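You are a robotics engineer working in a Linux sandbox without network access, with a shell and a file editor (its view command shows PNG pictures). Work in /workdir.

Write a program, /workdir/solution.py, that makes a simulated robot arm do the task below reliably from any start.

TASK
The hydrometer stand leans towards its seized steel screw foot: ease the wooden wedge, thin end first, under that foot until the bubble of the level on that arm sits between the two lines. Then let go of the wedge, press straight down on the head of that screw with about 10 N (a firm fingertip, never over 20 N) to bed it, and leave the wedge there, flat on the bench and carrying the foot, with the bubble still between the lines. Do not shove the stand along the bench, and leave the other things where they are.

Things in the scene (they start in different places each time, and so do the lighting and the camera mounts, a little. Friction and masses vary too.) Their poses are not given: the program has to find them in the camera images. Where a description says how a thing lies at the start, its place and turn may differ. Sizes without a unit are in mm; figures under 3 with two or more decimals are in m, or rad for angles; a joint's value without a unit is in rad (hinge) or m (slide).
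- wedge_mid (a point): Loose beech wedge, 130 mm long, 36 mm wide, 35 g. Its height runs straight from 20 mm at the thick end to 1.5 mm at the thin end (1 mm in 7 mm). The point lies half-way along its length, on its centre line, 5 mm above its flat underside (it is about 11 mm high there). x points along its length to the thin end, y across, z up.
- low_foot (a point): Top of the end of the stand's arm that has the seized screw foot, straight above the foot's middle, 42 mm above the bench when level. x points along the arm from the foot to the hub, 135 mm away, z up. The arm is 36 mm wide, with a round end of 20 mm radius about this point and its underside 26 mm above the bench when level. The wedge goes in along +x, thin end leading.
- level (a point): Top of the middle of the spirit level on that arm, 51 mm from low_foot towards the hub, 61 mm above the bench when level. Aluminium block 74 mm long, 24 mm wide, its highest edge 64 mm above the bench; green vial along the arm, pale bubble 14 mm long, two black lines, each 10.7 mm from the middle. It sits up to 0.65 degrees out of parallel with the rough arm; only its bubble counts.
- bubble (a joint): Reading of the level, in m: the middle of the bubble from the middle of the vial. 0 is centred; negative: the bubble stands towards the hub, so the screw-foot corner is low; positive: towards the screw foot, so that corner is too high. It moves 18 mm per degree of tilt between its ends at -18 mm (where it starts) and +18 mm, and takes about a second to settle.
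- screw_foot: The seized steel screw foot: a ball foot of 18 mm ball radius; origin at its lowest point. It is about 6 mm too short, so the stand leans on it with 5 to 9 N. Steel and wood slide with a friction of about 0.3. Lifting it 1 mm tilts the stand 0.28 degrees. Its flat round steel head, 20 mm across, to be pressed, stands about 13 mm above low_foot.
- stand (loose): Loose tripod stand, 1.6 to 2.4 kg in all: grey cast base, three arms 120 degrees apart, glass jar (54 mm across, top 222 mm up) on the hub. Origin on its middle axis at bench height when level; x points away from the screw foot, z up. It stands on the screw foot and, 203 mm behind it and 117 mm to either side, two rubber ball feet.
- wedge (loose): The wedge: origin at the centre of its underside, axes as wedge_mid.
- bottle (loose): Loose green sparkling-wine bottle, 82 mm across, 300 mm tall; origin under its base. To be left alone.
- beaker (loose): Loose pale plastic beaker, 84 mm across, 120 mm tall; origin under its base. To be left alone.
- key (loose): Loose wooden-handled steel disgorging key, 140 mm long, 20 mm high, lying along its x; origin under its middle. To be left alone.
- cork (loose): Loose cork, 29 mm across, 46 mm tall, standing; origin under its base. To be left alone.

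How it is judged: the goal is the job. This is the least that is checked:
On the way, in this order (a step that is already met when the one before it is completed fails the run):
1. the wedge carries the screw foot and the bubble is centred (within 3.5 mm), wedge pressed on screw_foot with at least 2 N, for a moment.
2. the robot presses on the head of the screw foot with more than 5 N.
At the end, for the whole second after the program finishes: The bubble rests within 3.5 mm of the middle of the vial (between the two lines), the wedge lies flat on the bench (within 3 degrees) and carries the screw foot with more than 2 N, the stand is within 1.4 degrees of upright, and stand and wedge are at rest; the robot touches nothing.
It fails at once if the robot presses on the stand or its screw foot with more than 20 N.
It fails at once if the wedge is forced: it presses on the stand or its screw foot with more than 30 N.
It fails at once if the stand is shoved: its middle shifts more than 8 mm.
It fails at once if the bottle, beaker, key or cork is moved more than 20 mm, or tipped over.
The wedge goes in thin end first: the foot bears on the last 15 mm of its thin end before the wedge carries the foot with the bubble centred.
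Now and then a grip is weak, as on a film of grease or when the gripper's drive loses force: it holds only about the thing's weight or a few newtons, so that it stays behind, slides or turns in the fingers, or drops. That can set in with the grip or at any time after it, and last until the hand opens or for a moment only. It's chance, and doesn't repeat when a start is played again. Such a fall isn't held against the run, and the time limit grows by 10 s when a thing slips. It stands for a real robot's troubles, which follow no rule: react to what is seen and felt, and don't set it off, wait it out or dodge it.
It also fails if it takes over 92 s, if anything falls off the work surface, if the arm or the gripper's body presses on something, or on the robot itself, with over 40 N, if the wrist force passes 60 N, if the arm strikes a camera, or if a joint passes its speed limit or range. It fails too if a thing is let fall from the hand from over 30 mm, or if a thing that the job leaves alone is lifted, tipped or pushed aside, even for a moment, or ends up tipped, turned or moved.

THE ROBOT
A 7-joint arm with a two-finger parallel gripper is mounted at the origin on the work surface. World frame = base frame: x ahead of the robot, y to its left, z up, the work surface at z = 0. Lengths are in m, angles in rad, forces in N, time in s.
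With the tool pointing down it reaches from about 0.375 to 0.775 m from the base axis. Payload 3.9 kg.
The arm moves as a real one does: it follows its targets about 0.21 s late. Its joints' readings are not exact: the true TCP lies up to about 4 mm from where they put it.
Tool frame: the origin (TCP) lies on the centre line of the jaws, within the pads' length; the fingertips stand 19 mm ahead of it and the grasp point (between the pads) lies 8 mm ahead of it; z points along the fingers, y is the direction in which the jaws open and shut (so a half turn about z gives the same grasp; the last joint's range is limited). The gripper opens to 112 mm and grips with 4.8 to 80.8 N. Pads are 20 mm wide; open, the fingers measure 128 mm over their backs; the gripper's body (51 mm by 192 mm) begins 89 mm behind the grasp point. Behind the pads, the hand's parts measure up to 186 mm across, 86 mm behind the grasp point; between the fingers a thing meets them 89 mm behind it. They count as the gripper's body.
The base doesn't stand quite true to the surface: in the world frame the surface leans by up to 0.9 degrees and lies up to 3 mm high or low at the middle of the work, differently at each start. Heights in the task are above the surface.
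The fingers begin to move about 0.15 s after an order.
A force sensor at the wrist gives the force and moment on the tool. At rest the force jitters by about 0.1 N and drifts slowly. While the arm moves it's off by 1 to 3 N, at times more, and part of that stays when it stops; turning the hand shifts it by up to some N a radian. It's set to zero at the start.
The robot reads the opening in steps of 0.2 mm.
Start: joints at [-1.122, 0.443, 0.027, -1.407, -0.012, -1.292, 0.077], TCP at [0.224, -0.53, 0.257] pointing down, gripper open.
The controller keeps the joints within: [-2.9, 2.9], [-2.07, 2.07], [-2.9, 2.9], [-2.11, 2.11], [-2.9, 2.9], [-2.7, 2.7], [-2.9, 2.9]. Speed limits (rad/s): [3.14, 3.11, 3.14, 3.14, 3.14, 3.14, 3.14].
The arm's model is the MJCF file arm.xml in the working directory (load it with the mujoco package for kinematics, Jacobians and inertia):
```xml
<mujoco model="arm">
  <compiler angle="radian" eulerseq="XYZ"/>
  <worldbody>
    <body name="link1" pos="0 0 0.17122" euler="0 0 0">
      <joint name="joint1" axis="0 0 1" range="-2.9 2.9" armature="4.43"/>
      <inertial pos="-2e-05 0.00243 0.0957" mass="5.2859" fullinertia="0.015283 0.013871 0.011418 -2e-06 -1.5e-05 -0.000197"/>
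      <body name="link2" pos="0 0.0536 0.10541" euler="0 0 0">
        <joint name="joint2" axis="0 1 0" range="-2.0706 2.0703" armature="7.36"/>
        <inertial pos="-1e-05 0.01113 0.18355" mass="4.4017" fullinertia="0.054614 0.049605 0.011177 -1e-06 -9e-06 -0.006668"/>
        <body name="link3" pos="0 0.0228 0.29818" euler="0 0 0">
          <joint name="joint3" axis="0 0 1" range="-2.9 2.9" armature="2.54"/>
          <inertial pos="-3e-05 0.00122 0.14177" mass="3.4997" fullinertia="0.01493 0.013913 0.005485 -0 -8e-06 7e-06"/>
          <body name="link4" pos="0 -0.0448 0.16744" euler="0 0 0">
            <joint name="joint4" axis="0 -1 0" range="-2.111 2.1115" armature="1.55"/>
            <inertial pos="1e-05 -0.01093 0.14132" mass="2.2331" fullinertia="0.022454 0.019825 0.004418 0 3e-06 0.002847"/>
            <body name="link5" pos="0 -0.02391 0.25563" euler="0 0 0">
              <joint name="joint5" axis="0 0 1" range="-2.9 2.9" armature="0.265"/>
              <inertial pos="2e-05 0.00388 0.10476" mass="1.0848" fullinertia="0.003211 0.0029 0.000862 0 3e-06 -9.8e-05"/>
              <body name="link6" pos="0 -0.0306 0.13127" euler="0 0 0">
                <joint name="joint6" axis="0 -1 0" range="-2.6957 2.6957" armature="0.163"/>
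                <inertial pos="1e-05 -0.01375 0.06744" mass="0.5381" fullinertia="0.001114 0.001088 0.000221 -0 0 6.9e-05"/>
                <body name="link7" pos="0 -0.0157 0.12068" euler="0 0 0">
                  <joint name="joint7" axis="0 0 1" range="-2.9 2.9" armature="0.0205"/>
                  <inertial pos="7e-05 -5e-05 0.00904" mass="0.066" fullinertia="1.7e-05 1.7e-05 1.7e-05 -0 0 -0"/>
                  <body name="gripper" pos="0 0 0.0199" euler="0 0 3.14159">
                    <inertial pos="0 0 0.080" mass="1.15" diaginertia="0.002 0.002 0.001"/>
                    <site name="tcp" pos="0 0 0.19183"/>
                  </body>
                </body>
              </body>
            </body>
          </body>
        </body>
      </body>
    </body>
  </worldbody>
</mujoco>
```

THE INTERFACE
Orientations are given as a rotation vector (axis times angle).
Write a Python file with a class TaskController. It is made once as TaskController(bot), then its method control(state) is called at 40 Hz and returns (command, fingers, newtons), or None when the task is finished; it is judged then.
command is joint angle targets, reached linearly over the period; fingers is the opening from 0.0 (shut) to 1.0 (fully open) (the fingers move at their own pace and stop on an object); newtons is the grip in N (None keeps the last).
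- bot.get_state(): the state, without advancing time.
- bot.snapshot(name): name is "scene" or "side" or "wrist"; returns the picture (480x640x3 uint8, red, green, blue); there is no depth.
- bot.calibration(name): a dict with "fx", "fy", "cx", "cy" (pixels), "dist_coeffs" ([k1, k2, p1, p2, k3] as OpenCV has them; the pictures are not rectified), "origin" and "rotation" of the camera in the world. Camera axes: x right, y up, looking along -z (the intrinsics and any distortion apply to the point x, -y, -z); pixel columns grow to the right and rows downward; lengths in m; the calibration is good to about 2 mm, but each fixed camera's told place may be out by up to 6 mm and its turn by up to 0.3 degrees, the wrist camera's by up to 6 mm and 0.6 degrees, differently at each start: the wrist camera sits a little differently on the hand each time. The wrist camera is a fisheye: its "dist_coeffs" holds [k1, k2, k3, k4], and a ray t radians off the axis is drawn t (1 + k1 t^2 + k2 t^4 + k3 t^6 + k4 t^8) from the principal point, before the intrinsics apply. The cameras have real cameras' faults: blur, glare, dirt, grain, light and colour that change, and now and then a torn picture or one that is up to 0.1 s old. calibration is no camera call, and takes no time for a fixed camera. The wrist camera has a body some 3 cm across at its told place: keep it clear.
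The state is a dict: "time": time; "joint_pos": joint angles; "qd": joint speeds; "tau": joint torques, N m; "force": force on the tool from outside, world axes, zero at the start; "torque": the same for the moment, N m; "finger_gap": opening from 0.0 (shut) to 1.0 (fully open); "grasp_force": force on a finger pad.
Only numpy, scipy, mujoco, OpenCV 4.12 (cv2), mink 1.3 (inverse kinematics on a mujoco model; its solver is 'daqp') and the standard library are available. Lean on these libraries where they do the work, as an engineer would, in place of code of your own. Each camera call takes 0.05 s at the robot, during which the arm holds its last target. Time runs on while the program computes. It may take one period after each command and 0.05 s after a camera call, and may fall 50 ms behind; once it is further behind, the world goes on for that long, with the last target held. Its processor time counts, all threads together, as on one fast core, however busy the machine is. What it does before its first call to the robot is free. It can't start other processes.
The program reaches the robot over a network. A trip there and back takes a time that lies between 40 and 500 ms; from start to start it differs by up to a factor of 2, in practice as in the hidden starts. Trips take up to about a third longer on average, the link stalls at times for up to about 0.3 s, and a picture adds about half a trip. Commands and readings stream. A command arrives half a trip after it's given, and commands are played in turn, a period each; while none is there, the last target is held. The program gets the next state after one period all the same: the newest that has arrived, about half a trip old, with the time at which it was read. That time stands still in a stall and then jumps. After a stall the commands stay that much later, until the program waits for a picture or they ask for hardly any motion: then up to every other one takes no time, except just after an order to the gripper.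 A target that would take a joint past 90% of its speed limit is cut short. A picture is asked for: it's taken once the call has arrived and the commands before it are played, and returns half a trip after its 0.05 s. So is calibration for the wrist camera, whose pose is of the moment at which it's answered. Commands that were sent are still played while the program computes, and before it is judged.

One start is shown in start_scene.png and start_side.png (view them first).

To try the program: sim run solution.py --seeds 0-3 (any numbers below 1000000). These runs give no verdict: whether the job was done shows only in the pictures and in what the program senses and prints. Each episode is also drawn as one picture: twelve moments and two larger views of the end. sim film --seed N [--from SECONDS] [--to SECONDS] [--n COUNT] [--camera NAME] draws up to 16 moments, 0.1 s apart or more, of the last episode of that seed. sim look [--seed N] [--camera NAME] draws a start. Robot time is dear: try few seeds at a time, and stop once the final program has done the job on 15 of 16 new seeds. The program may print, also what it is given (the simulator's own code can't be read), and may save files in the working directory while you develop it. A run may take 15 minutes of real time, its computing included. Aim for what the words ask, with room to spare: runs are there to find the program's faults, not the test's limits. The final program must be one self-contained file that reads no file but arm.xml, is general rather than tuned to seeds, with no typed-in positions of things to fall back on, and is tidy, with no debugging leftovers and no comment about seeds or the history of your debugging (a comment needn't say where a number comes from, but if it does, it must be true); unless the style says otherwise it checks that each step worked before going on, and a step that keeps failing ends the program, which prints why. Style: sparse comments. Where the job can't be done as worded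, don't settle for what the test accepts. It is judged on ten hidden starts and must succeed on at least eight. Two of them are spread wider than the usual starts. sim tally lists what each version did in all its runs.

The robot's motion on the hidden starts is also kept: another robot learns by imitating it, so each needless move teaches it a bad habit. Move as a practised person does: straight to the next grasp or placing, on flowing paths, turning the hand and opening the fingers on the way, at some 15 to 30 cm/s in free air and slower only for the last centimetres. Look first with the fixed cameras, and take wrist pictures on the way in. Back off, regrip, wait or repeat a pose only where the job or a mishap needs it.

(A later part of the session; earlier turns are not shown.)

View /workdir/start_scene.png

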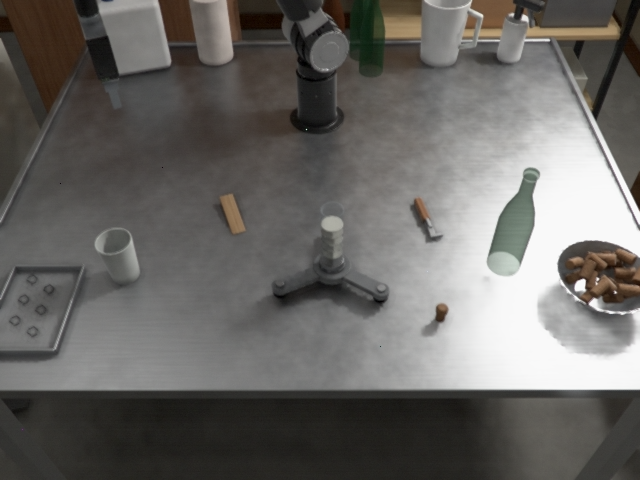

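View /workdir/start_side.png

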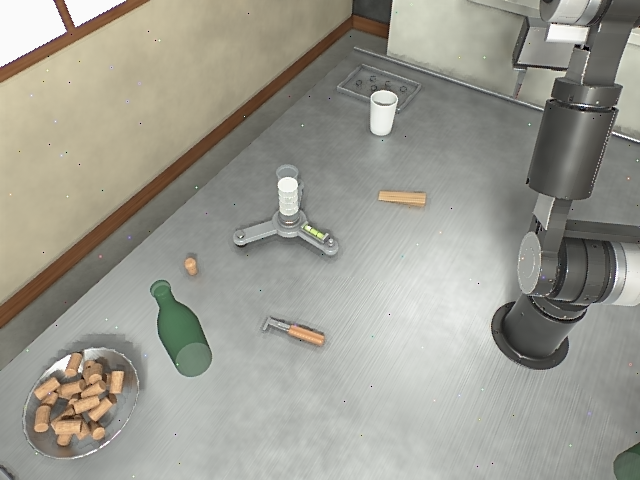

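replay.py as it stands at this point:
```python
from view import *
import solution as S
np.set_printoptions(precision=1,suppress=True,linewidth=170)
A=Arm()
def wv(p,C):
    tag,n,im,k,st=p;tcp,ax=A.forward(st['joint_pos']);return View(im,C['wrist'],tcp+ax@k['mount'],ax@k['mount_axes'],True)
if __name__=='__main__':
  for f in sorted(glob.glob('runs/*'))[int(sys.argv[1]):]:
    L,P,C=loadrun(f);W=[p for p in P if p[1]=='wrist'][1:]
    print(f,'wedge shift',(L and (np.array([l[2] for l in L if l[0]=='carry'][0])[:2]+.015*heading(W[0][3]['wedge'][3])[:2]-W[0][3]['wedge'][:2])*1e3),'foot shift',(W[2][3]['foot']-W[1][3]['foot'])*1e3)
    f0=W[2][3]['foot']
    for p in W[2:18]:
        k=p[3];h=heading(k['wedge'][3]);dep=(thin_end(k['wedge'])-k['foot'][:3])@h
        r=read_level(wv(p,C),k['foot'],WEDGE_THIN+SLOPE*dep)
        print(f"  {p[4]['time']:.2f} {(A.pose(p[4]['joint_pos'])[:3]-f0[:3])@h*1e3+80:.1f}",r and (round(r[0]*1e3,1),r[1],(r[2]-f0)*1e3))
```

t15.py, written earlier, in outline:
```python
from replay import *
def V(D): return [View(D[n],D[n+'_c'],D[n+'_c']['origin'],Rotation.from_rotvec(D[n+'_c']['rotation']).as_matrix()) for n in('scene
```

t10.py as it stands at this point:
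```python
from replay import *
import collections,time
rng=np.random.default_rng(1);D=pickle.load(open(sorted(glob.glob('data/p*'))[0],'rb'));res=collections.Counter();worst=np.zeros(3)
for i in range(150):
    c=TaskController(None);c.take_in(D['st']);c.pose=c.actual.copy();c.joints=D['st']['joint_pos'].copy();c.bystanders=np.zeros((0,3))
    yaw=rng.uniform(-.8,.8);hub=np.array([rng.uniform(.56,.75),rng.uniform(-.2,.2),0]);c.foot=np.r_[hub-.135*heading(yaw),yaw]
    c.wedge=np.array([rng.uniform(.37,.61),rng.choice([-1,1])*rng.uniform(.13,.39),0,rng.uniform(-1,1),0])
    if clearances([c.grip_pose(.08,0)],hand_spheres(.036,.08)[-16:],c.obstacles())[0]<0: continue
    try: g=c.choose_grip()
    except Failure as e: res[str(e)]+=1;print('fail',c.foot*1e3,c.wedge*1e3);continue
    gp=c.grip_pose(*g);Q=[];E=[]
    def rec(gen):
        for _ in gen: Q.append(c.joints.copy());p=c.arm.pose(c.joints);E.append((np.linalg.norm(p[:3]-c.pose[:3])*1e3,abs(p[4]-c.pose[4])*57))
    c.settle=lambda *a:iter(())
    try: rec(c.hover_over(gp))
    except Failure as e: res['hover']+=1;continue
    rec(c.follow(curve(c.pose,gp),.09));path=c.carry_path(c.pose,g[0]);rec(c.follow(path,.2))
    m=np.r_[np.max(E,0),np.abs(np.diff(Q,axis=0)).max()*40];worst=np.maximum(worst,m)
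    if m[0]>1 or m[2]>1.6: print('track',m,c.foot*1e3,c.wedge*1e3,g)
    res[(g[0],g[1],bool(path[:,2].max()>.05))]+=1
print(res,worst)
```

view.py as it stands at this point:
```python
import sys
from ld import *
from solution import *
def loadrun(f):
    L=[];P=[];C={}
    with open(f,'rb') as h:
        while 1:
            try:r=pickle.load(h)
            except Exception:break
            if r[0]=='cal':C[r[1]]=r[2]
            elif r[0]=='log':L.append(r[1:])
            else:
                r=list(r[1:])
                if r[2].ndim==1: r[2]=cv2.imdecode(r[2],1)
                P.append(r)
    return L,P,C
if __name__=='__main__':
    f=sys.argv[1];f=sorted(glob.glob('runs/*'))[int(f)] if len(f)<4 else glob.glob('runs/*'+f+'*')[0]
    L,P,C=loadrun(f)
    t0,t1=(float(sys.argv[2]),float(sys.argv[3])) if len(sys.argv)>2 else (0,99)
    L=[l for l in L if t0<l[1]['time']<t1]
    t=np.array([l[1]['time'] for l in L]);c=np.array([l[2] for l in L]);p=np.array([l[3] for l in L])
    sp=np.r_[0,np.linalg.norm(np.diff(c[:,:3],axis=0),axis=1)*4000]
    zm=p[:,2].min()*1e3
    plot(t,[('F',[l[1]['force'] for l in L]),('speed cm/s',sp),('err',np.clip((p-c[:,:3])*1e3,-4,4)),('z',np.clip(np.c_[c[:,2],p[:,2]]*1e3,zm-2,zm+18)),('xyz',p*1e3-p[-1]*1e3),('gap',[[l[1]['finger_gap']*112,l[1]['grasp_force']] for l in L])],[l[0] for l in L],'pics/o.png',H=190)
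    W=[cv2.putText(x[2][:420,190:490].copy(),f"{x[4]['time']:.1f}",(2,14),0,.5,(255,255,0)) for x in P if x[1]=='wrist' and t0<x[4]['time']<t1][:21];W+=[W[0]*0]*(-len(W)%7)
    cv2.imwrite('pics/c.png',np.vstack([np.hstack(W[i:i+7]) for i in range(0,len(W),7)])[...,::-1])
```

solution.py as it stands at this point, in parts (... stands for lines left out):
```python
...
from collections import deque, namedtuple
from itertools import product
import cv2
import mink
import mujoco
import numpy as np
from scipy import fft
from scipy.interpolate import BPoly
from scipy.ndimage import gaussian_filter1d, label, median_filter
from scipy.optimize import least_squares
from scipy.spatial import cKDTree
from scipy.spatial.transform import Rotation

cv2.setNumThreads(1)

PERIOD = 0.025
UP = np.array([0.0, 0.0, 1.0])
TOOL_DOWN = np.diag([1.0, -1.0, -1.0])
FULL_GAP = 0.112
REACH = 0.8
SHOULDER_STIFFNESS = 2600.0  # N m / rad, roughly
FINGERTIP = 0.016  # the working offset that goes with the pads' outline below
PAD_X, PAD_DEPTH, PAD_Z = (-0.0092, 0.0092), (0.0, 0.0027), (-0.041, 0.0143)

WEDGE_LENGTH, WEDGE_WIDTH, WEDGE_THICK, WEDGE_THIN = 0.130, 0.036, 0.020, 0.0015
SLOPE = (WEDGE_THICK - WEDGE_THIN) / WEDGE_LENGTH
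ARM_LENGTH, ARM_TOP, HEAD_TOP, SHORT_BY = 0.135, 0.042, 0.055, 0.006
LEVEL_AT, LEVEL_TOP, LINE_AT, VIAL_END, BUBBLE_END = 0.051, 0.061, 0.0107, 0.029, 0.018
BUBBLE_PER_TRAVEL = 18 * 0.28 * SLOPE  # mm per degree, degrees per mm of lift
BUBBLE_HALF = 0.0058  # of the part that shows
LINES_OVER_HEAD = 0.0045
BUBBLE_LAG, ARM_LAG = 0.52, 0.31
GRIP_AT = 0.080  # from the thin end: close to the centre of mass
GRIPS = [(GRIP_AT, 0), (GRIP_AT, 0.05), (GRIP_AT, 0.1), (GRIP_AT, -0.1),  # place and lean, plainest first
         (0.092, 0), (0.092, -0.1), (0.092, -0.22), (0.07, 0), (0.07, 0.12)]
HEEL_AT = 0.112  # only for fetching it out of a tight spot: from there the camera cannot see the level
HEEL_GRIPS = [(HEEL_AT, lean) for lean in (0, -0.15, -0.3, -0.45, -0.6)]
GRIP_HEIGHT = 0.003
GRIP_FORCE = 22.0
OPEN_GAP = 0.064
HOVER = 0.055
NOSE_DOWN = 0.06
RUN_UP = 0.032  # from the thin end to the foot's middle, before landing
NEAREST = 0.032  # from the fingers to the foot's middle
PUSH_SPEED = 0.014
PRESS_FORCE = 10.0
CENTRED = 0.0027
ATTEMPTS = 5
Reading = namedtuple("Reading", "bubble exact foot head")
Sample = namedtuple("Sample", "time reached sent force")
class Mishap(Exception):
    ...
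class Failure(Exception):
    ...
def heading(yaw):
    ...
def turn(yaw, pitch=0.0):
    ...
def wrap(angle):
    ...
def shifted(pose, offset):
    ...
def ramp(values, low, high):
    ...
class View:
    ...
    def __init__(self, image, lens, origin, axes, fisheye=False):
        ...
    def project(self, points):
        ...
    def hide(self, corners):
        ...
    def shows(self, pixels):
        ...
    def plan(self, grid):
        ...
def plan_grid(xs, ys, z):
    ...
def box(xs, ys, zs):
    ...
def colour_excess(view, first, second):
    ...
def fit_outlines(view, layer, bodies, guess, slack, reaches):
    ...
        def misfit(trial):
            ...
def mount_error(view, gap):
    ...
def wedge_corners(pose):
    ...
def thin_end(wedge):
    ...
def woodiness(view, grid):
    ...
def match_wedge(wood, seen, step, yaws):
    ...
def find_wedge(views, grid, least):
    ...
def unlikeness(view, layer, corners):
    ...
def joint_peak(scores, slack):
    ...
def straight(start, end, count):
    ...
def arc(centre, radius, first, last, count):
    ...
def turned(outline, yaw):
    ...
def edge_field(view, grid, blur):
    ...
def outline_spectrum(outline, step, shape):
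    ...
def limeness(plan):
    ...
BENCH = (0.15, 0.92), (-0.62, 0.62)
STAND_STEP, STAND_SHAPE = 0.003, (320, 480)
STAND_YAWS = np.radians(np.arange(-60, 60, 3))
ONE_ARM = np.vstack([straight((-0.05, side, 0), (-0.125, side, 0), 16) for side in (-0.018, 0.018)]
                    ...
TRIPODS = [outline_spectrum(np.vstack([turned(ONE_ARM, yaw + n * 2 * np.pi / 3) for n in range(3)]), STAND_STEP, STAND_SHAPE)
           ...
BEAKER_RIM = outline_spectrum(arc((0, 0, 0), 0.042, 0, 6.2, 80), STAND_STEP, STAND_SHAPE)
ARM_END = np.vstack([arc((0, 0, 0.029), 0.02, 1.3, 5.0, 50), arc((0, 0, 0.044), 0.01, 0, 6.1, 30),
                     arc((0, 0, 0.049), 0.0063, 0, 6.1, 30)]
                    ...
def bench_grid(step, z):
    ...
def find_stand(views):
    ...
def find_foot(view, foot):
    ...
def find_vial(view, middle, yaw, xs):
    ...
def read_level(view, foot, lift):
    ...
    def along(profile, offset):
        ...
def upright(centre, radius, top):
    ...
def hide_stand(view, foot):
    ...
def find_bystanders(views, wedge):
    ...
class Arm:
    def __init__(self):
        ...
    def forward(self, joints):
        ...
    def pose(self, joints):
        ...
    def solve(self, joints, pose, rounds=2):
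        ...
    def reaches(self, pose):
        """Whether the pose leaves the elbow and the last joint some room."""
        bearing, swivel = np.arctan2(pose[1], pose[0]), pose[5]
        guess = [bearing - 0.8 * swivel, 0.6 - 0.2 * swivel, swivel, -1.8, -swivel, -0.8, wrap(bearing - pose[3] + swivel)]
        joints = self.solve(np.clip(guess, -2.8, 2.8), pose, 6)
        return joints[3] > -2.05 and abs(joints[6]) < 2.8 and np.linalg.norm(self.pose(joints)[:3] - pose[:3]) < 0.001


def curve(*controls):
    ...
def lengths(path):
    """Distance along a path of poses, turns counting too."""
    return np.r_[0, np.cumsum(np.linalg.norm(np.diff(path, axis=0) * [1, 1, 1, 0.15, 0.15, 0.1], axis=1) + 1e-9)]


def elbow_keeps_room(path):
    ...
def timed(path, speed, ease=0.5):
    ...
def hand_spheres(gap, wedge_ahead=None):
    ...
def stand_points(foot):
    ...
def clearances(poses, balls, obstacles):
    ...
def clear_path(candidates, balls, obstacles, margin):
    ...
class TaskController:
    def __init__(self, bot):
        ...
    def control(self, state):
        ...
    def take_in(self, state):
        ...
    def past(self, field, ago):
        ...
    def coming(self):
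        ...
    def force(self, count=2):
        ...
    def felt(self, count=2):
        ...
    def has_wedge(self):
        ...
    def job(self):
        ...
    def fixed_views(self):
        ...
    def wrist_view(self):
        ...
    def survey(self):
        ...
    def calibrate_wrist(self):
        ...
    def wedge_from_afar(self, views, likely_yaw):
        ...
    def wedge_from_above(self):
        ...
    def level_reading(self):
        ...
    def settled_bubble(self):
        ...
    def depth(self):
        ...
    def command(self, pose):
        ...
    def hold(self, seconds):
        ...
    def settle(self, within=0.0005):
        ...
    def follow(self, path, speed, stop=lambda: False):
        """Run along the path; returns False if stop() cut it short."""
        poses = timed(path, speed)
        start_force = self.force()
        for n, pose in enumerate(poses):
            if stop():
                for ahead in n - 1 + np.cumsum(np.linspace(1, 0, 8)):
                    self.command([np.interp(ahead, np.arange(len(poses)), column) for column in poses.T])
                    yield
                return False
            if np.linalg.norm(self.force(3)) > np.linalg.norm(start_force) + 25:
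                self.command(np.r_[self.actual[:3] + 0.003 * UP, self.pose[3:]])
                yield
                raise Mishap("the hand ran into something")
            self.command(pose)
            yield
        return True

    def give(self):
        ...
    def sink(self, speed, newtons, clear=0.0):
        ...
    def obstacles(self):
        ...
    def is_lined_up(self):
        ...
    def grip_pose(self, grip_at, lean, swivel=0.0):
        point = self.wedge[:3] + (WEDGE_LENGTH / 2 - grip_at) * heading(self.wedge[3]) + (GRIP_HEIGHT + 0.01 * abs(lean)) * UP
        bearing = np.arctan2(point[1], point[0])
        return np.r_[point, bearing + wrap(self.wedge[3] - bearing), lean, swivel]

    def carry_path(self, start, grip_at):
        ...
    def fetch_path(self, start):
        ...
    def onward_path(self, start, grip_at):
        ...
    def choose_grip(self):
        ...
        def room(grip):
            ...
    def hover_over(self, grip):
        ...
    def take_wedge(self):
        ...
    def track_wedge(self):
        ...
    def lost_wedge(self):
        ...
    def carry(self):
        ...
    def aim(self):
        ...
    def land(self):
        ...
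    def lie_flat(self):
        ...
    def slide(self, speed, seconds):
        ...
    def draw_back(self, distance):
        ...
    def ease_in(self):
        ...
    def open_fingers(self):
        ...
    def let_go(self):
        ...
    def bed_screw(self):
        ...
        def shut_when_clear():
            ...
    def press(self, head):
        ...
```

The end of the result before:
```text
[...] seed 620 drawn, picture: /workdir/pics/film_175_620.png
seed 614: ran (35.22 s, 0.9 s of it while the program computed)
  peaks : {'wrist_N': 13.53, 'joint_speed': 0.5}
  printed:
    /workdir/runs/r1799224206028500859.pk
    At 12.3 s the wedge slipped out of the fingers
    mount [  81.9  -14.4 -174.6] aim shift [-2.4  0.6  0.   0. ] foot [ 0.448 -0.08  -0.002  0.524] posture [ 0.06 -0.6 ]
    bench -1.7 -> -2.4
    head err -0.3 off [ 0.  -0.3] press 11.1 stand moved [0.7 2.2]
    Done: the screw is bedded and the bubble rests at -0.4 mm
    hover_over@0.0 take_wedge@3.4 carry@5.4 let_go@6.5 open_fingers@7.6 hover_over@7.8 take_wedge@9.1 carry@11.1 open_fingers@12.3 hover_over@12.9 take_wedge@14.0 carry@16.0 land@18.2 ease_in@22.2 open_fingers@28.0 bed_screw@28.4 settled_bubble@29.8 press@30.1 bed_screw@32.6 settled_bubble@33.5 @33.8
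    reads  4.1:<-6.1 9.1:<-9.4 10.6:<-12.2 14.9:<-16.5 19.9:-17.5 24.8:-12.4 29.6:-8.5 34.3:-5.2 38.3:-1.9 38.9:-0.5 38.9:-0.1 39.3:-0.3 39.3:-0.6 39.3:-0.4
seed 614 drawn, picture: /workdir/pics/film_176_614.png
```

```bash
cd /workdir && cat > t31.py <<'E'
from replay import *
for f in sorted(glob.glob('runs/*'))[-4:]:
    L,P,C=loadrun(f);q=np.array([l[4] for l in L]);v=np.abs(np.diff(q,axis=0))*40;i,j=np.unravel_index(v.argmax(),v.shape)
    print(f[-9:],v.max(0),L[i][0],L[i][1]['time'],j,q[i],L[i][2]*1e3)
E
python t31.py; sim film --seed 613 --from 3 --to 13 --n 12 --camera side; sim film --seed 500 --from 3 --to 12 --n 12 --camera scene
```

```text
527087.pk [2.1 1.  1.8 1.  0.9 1.  1.7] hover_over 8.25 0 [-0.7  0.7 -0.2 -1.7  0.8 -0.8 -1.8] [ 472.7 -346.5   40.6  387.5 -461.1 -185.2]
549913.pk [2.6 0.5 2.  1.8 5.  2.  5.3] hover_over 10.775 6 [ 0.7  0.6 -0.  -1.9 -0.7 -0.4  1.4] [ 541.7  291.2   33.4 -100.5 -376.8    0. ]
156338.pk [0.7 0.3 0.  0.6 0.1 0.4 0.3] hover_over 2.9833 0 [-0.2  0.2  0.  -2.  -0.  -0.9  0.3] [ 378.8 -119.2  151.9 -496.4    0.6   11.6]
500859.pk [1.5 0.8 2.  1.  1.2 1.  0.8] hover_over 8.25 2 [-0.4  0.7 -0.2 -1.6  0.3 -0.8 -1. ] [ 502.5 -319.4   41.3  253.   -93.3 -227. ]
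picture: /workdir/pics/part_7_613.png
picture: /workdir/pics/part_8_500.png
```

View /workdir/pics/part_7_613.png

View /workdir/pics/part_8_500.png

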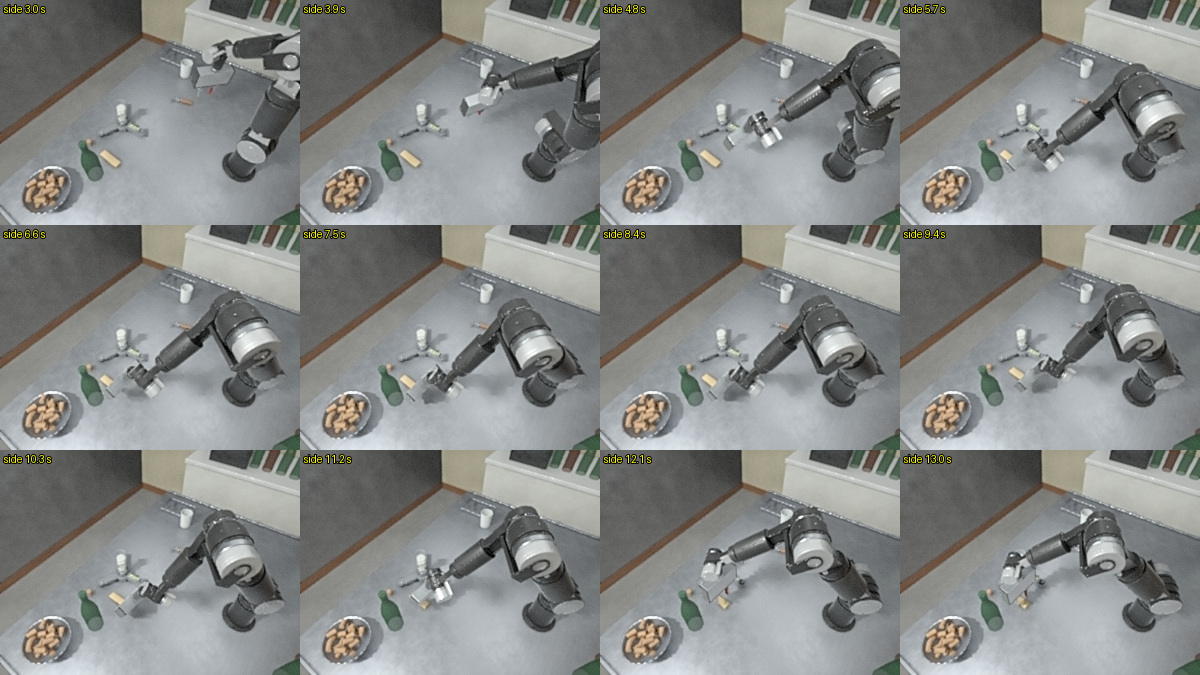

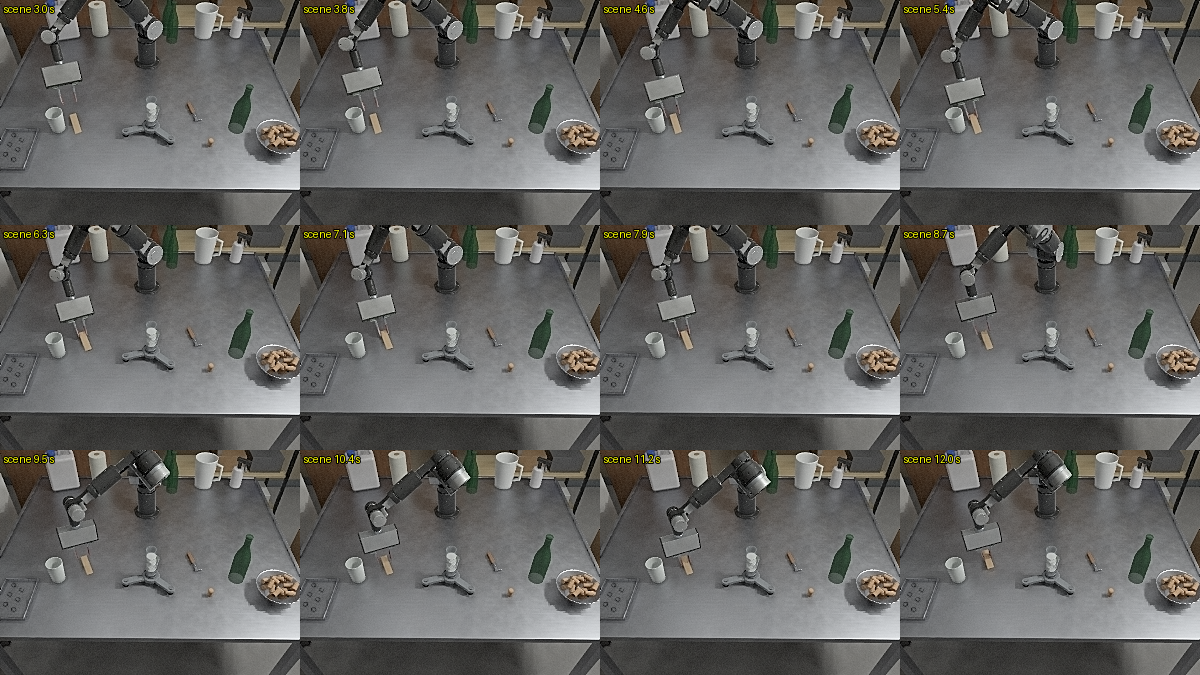

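```bash
cd /workdir && python - <<'E'
s=open('solution.py').read()
def R(a,b):
    global s
    assert s.count(a)==1,a
    s=s.replace(a,b)
R('''        start_force = self.force()
        for n, pose in enumerate(poses):
            if stop():
                for ahead in n - 1 + np.cumsum(np.linspace(1, 0, 8)):
                    self.command([np.interp(ahead, np.arange(len(poses)), column) for column in poses.T])
                    yield
''','''        start_force = self.force()
        at, rate = 0.0, 1.0

        def advance(step):
            nonlocal at
            at += step
            self.command([np.interp(at, np.arange(len(poses)), column) for column in poses.T])

        while at < len(poses) - 1:
            if stop():
                for step in np.linspace(rate, 0, 8):
                    advance(step)
                    yield
''')
R('''            self.command(pose)
            yield
        return True
''','''            before = self.joints
            advance(rate)
            swing = np.abs(self.joints - before).max() / PERIOD
            rate = np.clip(rate * JOINT_SPEED / (swing + 1e-9), 0.1, min(rate + 0.05, 1))
            yield
        return True
''')
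R("REACH = 0.8\n","REACH = 0.8\nJOINT_SPEED = 1.3\n")
R("[1, 1, 1, 0.15, 0.15, 0.1]","[1, 1, 1, 0.15, 0.3, 0.1]")
R('''leaves the elbow and the last joint some room."""''','''leaves the elbow and the last joint some room, and the wrist bent."""''')
R("        return joints[3] > -2.05 and abs(joints[6]) < 2.8 and np.linalg","        roomy = joints[3] > -2.05 and joints[5] < -0.25 and abs(joints[6]) < 2.8\n        return roomy and np.linalg")
open('solution.py','w').write(s)
E
cat > t32.py <<'E'
from t15 import *
import collections
res=collections.Counter();seen=set();rng=np.random.default_rng(0)
def play(c):
    Q=[c.joints];E=[];G=[];room=[]
    def rec(gen,balls):
        for _ in gen:
            Q.append(c.joints.copy());p=c.arm.pose(c.joints);E.append(np.linalg.norm(p[:3]-c.pose[:3])*1e3)
            if len(Q)%4==0: room.append(clearances([c.pose],balls,obs)[0]*1e3)
    c.settle=lambda *a:iter(());obs=c.obstacles()
    for n in range(3):
        g=c.choose_grip();G.append(tuple(round(float(x),2) for x in g));gp=c.grip_pose(*g)
        rec(c.hover_over(gp),hand_spheres(OPEN_GAP));gp[5]=min(gp[5],c.pose[5])
        rec(c.follow(curve(c.pose,shifted(gp,.03*UP-.01*heading(gp[3])),gp),.09),hand_spheres(OPEN_GAP))
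        rec(c.follow(c.onward_path(c.pose,g[0]),.2),hand_spheres(WEDGE_WIDTH))
        if g[0]!=HEEL_AT: break
        c.wedge[:2]+=c.pose[:2]-gp[:2]
    Q=np.array(Q);return G,max(E),np.abs(np.diff(Q,axis=0)).max()*40,min(room),len(Q)/40,Q[:,5].max(),np.abs(Q[:,6]).max()
def make(D):
    c=TaskController(None);c.take_in(DS[-1]['st']);c.pose=c.actual.copy();c.joints=DS[-1]['st']['joint_pos'].copy();return c
for i,D in enumerate(DS):
    c=make(D);vs=V(D);foot=c.foot=find_stand(vs);w=c.wedge=c.wedge_from_afar(vs,c.foot[3]);by=find_bystanders(vs,c.wedge)
    key=tuple((w[:2]*100).round())
    if key in seen: continue
    seen.add(key)
    for trial in range(4):
        c=make(D);c.foot=foot.copy();c.wedge=w.copy();c.bystanders=by
        if trial:
            c.wedge[[0,1,3]]+=rng.normal(0,[.04,.04,.35])
            if clearances([c.grip_pose(.08,0)],hand_spheres(.036,.08)[-22:],c.obstacles())[0]<.003: continue
        w0=c.wedge.copy()
        try: r=play(c)
        except Failure as e: res[trial>0,'fail']+=1;print(i,trial,'FAIL',e,foot[[0,1,3]]*1e3,w0[[0,1,3]]*1e3);continue
        res[trial>0,len(r[0])]+=1
        if len(r[0])>1+(trial>0) or r[1]>1 or r[2]>1.7 or r[3]<7 or r[5]>-.15: print(i,trial,r[0],np.array(r[1:]),w0[[0,1,3]]*1e3)
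print(res)
E
python t32.py
```

```text
0 0 [(0.11, -0.15, 0.0), (0.08, 0.0, -0.6)] [ 0.   1.5 29.9  7.5 -0.6  1.3] [ 546.9 -349.8  247. ]
2 0 [(0.11, -0.45, 0.0), (0.08, 0.0, 0.0)] [ 1.2  2.4 35.1 10.3 -0.3  1.8] [597.9 355.8 -90.8]
2 2 [(0.11, -0.6, -1.0), (0.08, 0.0, 0.0)] [ 0.4  1.8 24.8 10.5 -0.4  0.8] [652.6 329.2  32.2]
2 3 [(0.11, -0.6, -0.8), (0.08, 0.0, 0.0)] [  0.7   1.9 -10.6  10.4  -0.3   1.4] [ 634.1  359.6 -351. ]
3 0 [(0.11, -0.6, 0.0), (0.08, 0.0, -1.0)] [ 0.   1.4 18.7  9.2 -0.7  2.1] [ 563.2 -381.3  400.6]
3 3 [(0.11, -0.6, 0.0), (0.08, 0.0, -1.0)] [ 0.   1.4 -5.2  9.4 -0.8  2.1] [ 584.9 -372.7  525. ]
7 0 [(0.11, -0.15, 0.0), (0.08, 0.0, -0.6)] [ 0.   1.5 15.3  8.  -0.7  1.6] [ 578.8 -235.3  639.7]
14 3 [(0.07, 0.12, 0.0)] [ 0.   1.   5.8  7.5 -0.8  0.5] [ 585.7  245.5 1032.9]
18 2 [(0.11, -0.15, 0.0), (0.08, 0.0, -1.2)] [ 0.   1.8 37.   9.6 -0.5  1.1] [565.9 163.9 -47.9]
22 1 [(0.11, -0.3, 0.0), (0.08, 0.0, -0.4)] [ 0.9  1.9 34.4 10.8 -0.3  0.4] [573.  392.3 564.1]
22 2 [(0.11, -0.3, 0.0), (0.08, 0.0, -0.4)] [ 0.6  2.1 31.3 10.7 -0.4  1.3] [595.6 349.5 -81.5]
26 1 [(0.11, -0.15, -0.8), (0.08, 0.0, -0.6)] [ 0.5  1.7 25.8  8.1 -0.6  0.3] [475.6 182.5   1.9]
29 3 [(0.11, -0.6, -1.0), (0.08, 0.0, -1.0)] [681.  189.6   9.4  12.2   2.7   2.9] [597.1 262.2 586.6]
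57 3 [(0.08, 0.0, -0.8)] [ 3.1  2.  40.   7.3 -0.7  0.5] [211.1 329.6 730.4]
73 2 [(0.08, 0.0, -1.0)] [ 0.3  1.8 40.   5.4 -0.8  0.5] [ 387.5  171.7 -406.5]
73 3 [(0.08, 0.0, -1.0)] [ 0.3  1.8 40.   6.3 -0.9  1.1] [  395.5   256.  -1097.5]
97 3 [(0.08, 0.0, -1.2)] [ 0.2  1.9 33.   7.5 -0.9  1.6] [389.  269.3 701.8]
103 0 [(0.11, -0.6, 0.0), (0.08, 0.0, 0.0)] [ 0.   1.7 33.9  8.5 -0.5  2.1] [ 552.5 -360.   212.5]
107 1 [(0.11, -0.45, 0.0), (0.08, 0.0, 0.0)] [ 1.4  2.8 25.6 11.4 -0.6  1.9] [ 592.   425.5 -305.1]
Counter({(True, 1): 212, (False, 1): 74, (True, 2): 18, (False, 2): 5})
```

```bash
cd /workdir && python - <<'E'
s=open('solution.py').read()
a='''            rate = np.clip(rate * JOINT_SPEED'''
s=s.replace(a,'''            if swing > 4 * JOINT_SPEED:
                raise Failure("the arm's joints cannot follow the path")
'''+a)
open('solution.py','w').write(s)
E
python t32.py | grep -E "FAIL|Counter"; python t10.py | tail -4; cp solution.py v_h.py; for s in 613 501 513; do sim run solution.py --seeds $s | grep -v "^1 run"| sed 's/(forces smoothed.*limit)//'; done
```

```text
29 3 FAIL the arm's joints cannot follow the path [466.5  36.6 366.5] [597.1 262.2 586.6]
Counter({(True, 1): 212, (False, 1): 74, (True, 2): 17, (False, 2): 5, (True, 'fail'): 1})
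track [0.1 0.  1.6] [488.1 -85.2   0.  723.2] [ 404.6  201.8    0.  -731.7    0. ] (0.08, 0, np.float64(-1.0))
track [0.3 0.1 1.7] [ 603.5 -156.     0.   741.1] [ 401.7  230.5    0.  -321.6    0. ] (0.08, 0, np.float64(-1.0))
track [3.8 0.7 1.4] [442.7  60.1   0.  -54.5] [517.9 138.3   0.  614.8   0. ] (0.112, 0, np.float64(0.0))
track [0.3 0.1 1.9] [494.4 -47.4   0.  758.6] [ 379.2  153.8    0.  -580.     0. ] (0.08, 0, np.float64(-1.0))
seed 613: ran (31.54 s, 0.88 s of it while the program computed)
  peaks : {'wrist_N': 19.72, 'joint_speed': 0.4}
  printed:
    Done: the screw is bedded and the bubble rests at +0.1 mm
seed 613 drawn, picture: /workdir/pics/film_177_613.png
seed 501: ran (23.77 s, 0.71 s of it while the program computed)
  peaks : {'wrist_N': 12.43, 'joint_speed': 0.28}
  printed:
    Done: the screw is bedded and the bubble rests at +0.7 mm
seed 501 drawn, picture: /workdir/pics/film_178_501.png
seed 513: ran (25.15 s, 0.69 s of it while the program computed)
  peaks : {'wrist_N': 13.48, 'joint_speed': 0.27}
  printed:
    Done: the screw is bedded and the bubble rests at +0.3 mm
seed 513 drawn, picture: /workdir/pics/film_179_513.png
Traceback (most recent call last):
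  File "/workdir/t10.py", line 17, in <module>
    rec(c.follow(curve(c.pose,gp),.09));path=c.carry_path(c.pose,g[0]);rec(c.follow(path,.2))
                                                                       ~~~^^^^^^^^^^^^^^^^^^^
  File "/workdir/t10.py", line 13, in rec
    for _ in gen: Q.append(c.joints.copy());p=c.arm.pose(c.joints);E.append((np.linalg.norm(p[:3]-c.pose[:3])*1e3,abs(p[4]-c.pose[4])*57))
             ^^^
  File "/workdir/solution.py", line 812, in follow
    raise Failure("the arm's joints cannot follow the path")
solution.Failure: the arm's joints cannot follow the path
```

```bash
cd /workdir && cat solution.py dbg_tail.py > dbg.py; for s in 613 505; do sim run dbg.py --seeds $s | grep -E "peaks|press [0-9]|bench|Done|At "; done; cat > t33.py <<'E'
from replay import *
for f in sorted(glob.glob('runs/*'))[-14:]:
    L,P,C=loadrun(f);pk={}
    for l in L:
        F=l[1]['force'];n=np.linalg.norm(F)
        if n>pk.get(l[0],(0,))[0]: pk[l[0]]=(n,l[1]['time'],F)
    print(f[-9:],[(k,round(float(v[0]),1),round(v[1],1),v[2]) for k,v in pk.items() if v[0]>9])
E
python t33.py; python view.py -1 6 18
```

View /workdir/pics/o.png

```text
  peaks (forces smoothed over 0.04 s; joint_speed as a share of its limit): {'wrist_N': 18.83, 'joint_speed': 0.4}
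    At 16.1 s the wedge slipped out of the fingers
    bench 0.1 -> -1.5
    head err -0.5 off [-0.6 -1. ] press 9.2 stand moved [-0.3  1.6]
    Done: the screw is bedded and the bubble rests at -0.6 mm
  peaks (forces smoothed over 0.04 s; joint_speed as a share of its limit): {'wrist_N': 17.66, 'joint_speed': 0.24}
    bench 3.4 -> 1.9
    head err 0.9 off [-0.6 -0.5] press 8.9 stand moved [1.2 2.6]
    Done: the screw is bedded and the bubble rests at -0.3 mm
241495.pk [('ease_in', 12.5, 20.2, array([-8.4,  3.1,  8.6])), ('bed_screw', 10.1, 30.0, array([-1.3,  2. ,  9.8])), ('press', 10.0, 29.9, array([-1.4,  2. ,  9.7]))]
400145.pk [('ease_in', 12.8, 13.2, array([-9. ,  0.9,  9.1])), ('bed_screw', 10.7, 21.9, array([-2.6, -0.8, 10.4])), ('press', 10.6, 21.9, array([-2.4, -0.8, 10.3]))]
690719.pk []
536533.pk [('carry', 11.5, 7.3, array([ 5.9, -0.8,  9.9])), ('ease_in', 13.3, 11.9, array([-2.1, -1.2, 13.1])), ('bed_screw', 11.2, 22.0, array([-0.5,  1. , 11.1])), ('press', 11.2, 21.5, array([-0.8,  0.8, 11.1]))]
666005.pk [('ease_in', 13.1, 21.6, array([-7.9, -1.5, 10.4])), ('bed_screw', 10.4, 30.7, array([-0.2, -0.9, 10.4])), ('press', 10.4, 30.3, array([-0.1, -0.7, 10.4]))]
765385.pk [('ease_in', 11.8, 10.6, array([-2.7,  1. , 11.4])), ('bed_screw', 10.6, 20.7, array([-0.9, -0.8, 10.5])), ('press', 10.5, 20.5, array([-0.9, -0.9, 10.5]))]
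766868.pk []
862097.pk []
527087.pk [('ease_in', 13.6, 19.7, array([-4.5, -0.1, 12.9])), ('bed_screw', 11.8, 28.7, array([-1.8, -2.2, 11.4])), ('press', 11.7, 28.6, array([-1.9, -2.3, 11.4]))]
549913.pk [('hover_over', 12.8, 10.8, array([ 5.4,  1.2, 11.6])), ('ease_in', 13.1, 18.9, array([-2.9, -1.7, 12.7])), ('bed_screw', 10.4, 27.6, array([-1.8, -1. , 10.2])), ('press', 10.3, 27.4, array([-1.8, -0.8, 10.2]))]
156338.pk [('ease_in', 13.2, 11.6, array([-4.6,  1. , 12.3])), ('bed_screw', 9.9, 22.6, array([-2.9,  0.7,  9.4])), ('press', 9.7, 22.2, array([-3. ,  0.4,  9.2]))]
500859.pk [('ease_in', 15.3, 22.3, array([-3.9,  3.6, 14.3])), ('bed_screw', 12.0, 33.0, array([-2.9,  2.7, 11.4])), ('press', 11.9, 32.5, array([-2.8,  2.6, 11.3]))]
077904.pk [('hover_over', 13.1, 11.1, array([ 3.5, -0. , 12.6])), ('open_fingers', 11.1, 10.6, array([-2.7, -0.9, 10.7])), ('ease_in', 18.6, 27.7, array([-12.9,  -1. ,  13.4])), ('bed_screw', 9.6, 35.5, array([-1.9,  0. ,  9.5])), ('press', 9.7, 35.0, array([-2. ,  0.2,  9.4]))]
025252.pk [('ease_in', 18.9, 10.8, array([-5.8, -3.9, 17.5])), ('bed_screw', 9.2, 21.2, array([-3. , -0.5,  8.7])), ('press', 9.2, 20.6, array([-3. , -0.4,  8.7]))]
```

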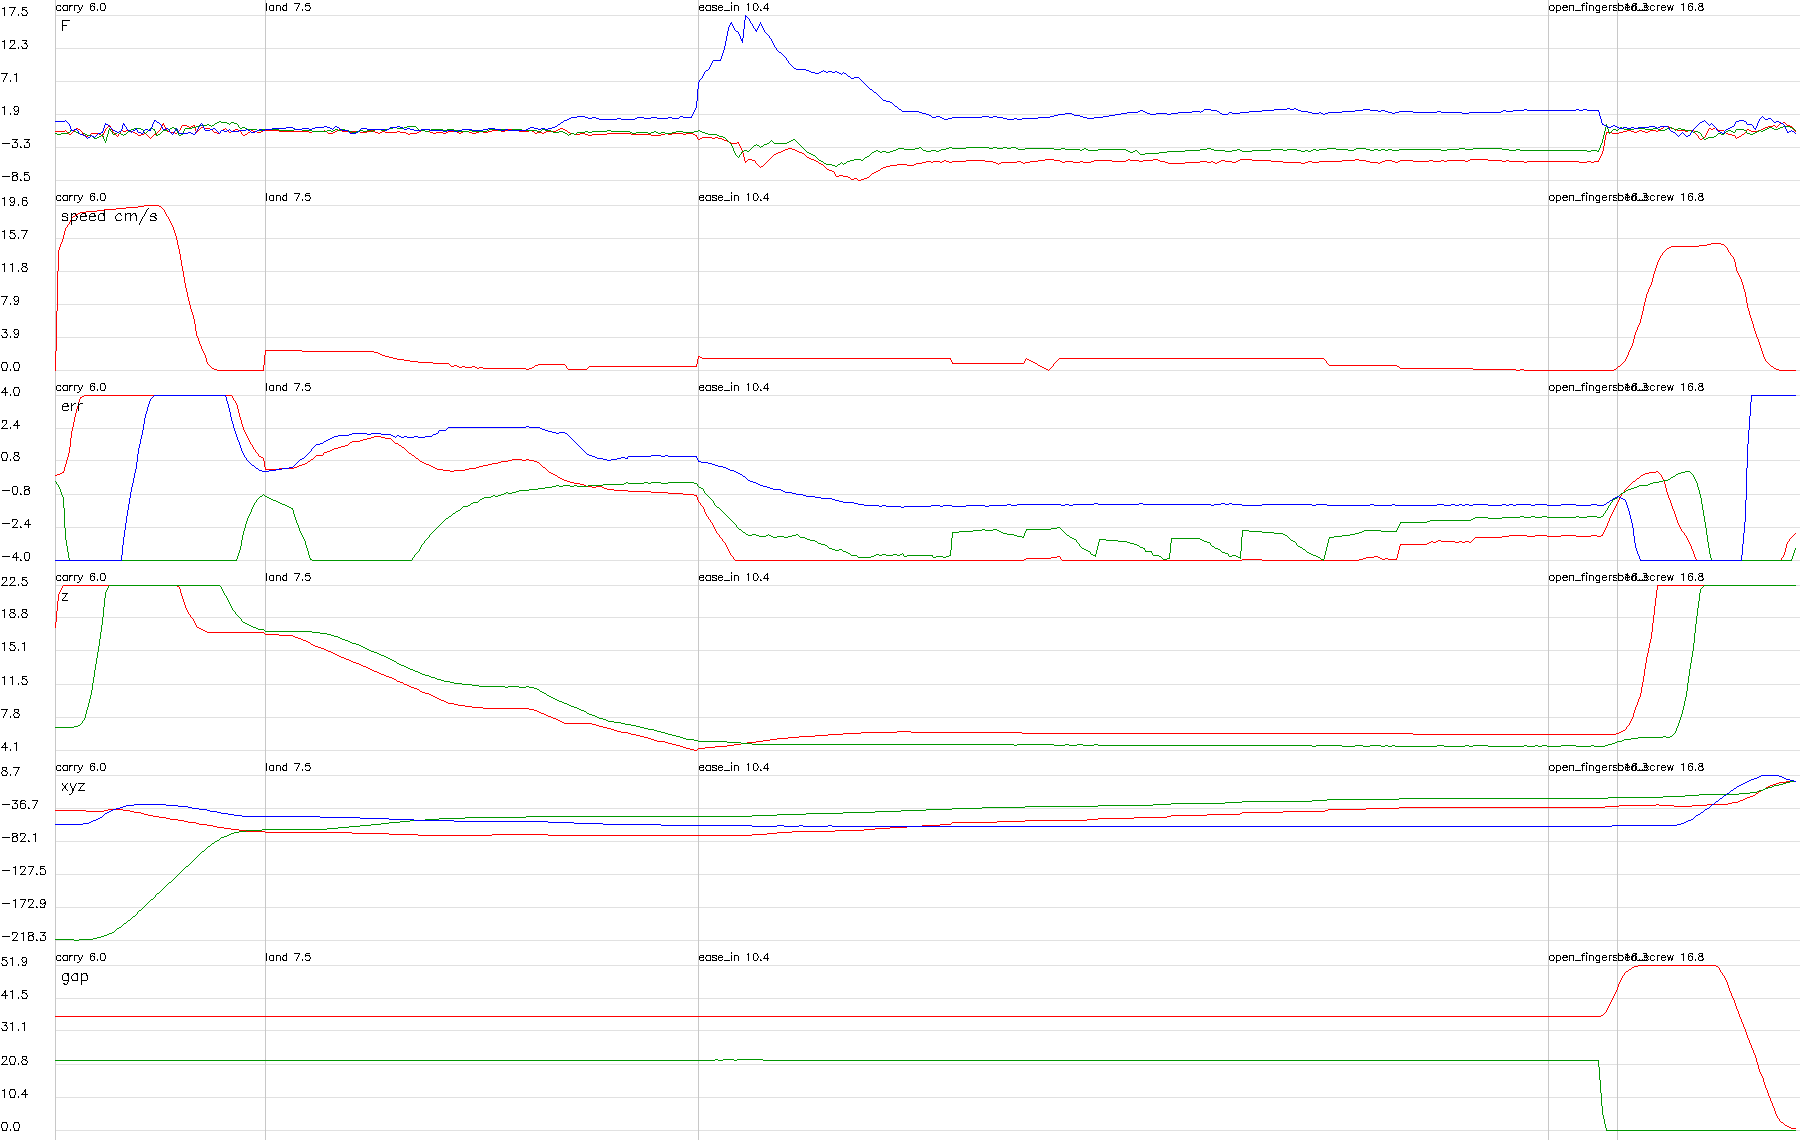

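```bash
cd /workdir && sed -i 's/(GRIP_HEIGHT + 0.01 \* abs(lean))/(GRIP_HEIGHT + 0.015 * abs(lean))/' solution.py && cp solution.py v_i.py && sim run solution.py --seeds 700-715 | grep -v drawn | sed 's/(forces smoothed.*limit)//' | grep -v printed:
```

```text
seed 700: ran (24.21 s, 0.63 s of it while the program computed)
  peaks : {'wrist_N': 12.54, 'joint_speed': 0.22}
    Done: the screw is bedded and the bubble rests at -0.2 mm
seed 701: ran (24.78 s, 0.71 s of it while the program computed)
  peaks : {'wrist_N': 12.87, 'joint_speed': 0.26}
    Done: the screw is bedded and the bubble rests at -0.4 mm
seed 702: ran (24.4 s, 0.78 s of it while the program computed)
  peaks : {'wrist_N': 11.37, 'joint_speed': 0.34}
    Done: the screw is bedded and the bubble rests at -0.5 mm
seed 703: ran (31.55 s, 0.76 s of it while the program computed)
  peaks : {'wrist_N': 11.96, 'joint_speed': 0.42}
    Done: the screw is bedded and the bubble rests at +0.0 mm
seed 704: ran (33.05 s, 0.92 s of it while the program computed)
  peaks : {'wrist_N': 11.6, 'joint_speed': 0.26}
    At 8.5 s the wedge moved in the fingers
    Done: the screw is bedded and the bubble rests at -0.4 mm
seed 705: ran (28.9 s, 0.79 s of it while the program computed)
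  peaks : {'wrist_N': 12.8, 'joint_speed': 0.22}
    At 8.4 s the wedge slipped out of the fingers
    Done: the screw is bedded and the bubble rests at +0.3 mm
seed 706: ran (27.65 s, 0.68 s of it while the program computed)
  peaks : {'wrist_N': 16.44, 'joint_speed': 0.29}
    Done: the screw is bedded and the bubble rests at +0.2 mm
seed 707: ran (25.74 s, 0.66 s of it while the program computed)
  peaks : {'wrist_N': 13.58, 'joint_speed': 0.39}
    Done: the screw is bedded and the bubble rests at -0.0 mm
seed 708: ran (25.29 s, 0.68 s of it while the program computed)
  peaks : {'wrist_N': 11.62, 'joint_speed': 0.32}
    Done: the screw is bedded and the bubble rests at -0.3 mm
seed 709: ran (25.26 s, 0.75 s of it while the program computed)
  peaks : {'wrist_N': 12.07, 'joint_speed': 0.33}
    Done: the screw is bedded and the bubble rests at -0.2 mm
seed 710: ran (28.51 s, 0.71 s of it while the program computed)
  peaks : {'wrist_N': 11.2, 'joint_speed': 0.41}
    Done: the screw is bedded and the bubble rests at -0.1 mm
seed 711: ran (23.32 s, 0.66 s of it while the program computed)
  peaks : {'wrist_N': 12.47, 'joint_speed': 0.27}
    Done: the screw is bedded and the bubble rests at -0.1 mm
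seed 712: ran (27.48 s, 0.56 s of it while the program computed)
  peaks : {'wrist_N': 15.02, 'joint_speed': 0.29}
    Done: the screw is bedded and the bubble rests at -0.2 mm
seed 713: ran (26.12 s, 0.7 s of it while the program computed)
  peaks : {'wrist_N': 14.3, 'joint_speed': 0.25}
    Done: the screw is bedded and the bubble rests at -0.2 mm
seed 714: ran (23.72 s, 0.72 s of it while the program computed)
  peaks : {'wrist_N': 11.66, 'joint_speed': 0.36}
    Done: the screw is bedded and the bubble rests at -0.1 mm
seed 715: ran (31.42 s, 1.23 s of it while the program computed)
  peaks : {'wrist_N': 14.42, 'joint_speed': 0.33}
    Done: the screw is bedded and the bubble rests at -0.3 mm
16 run
```

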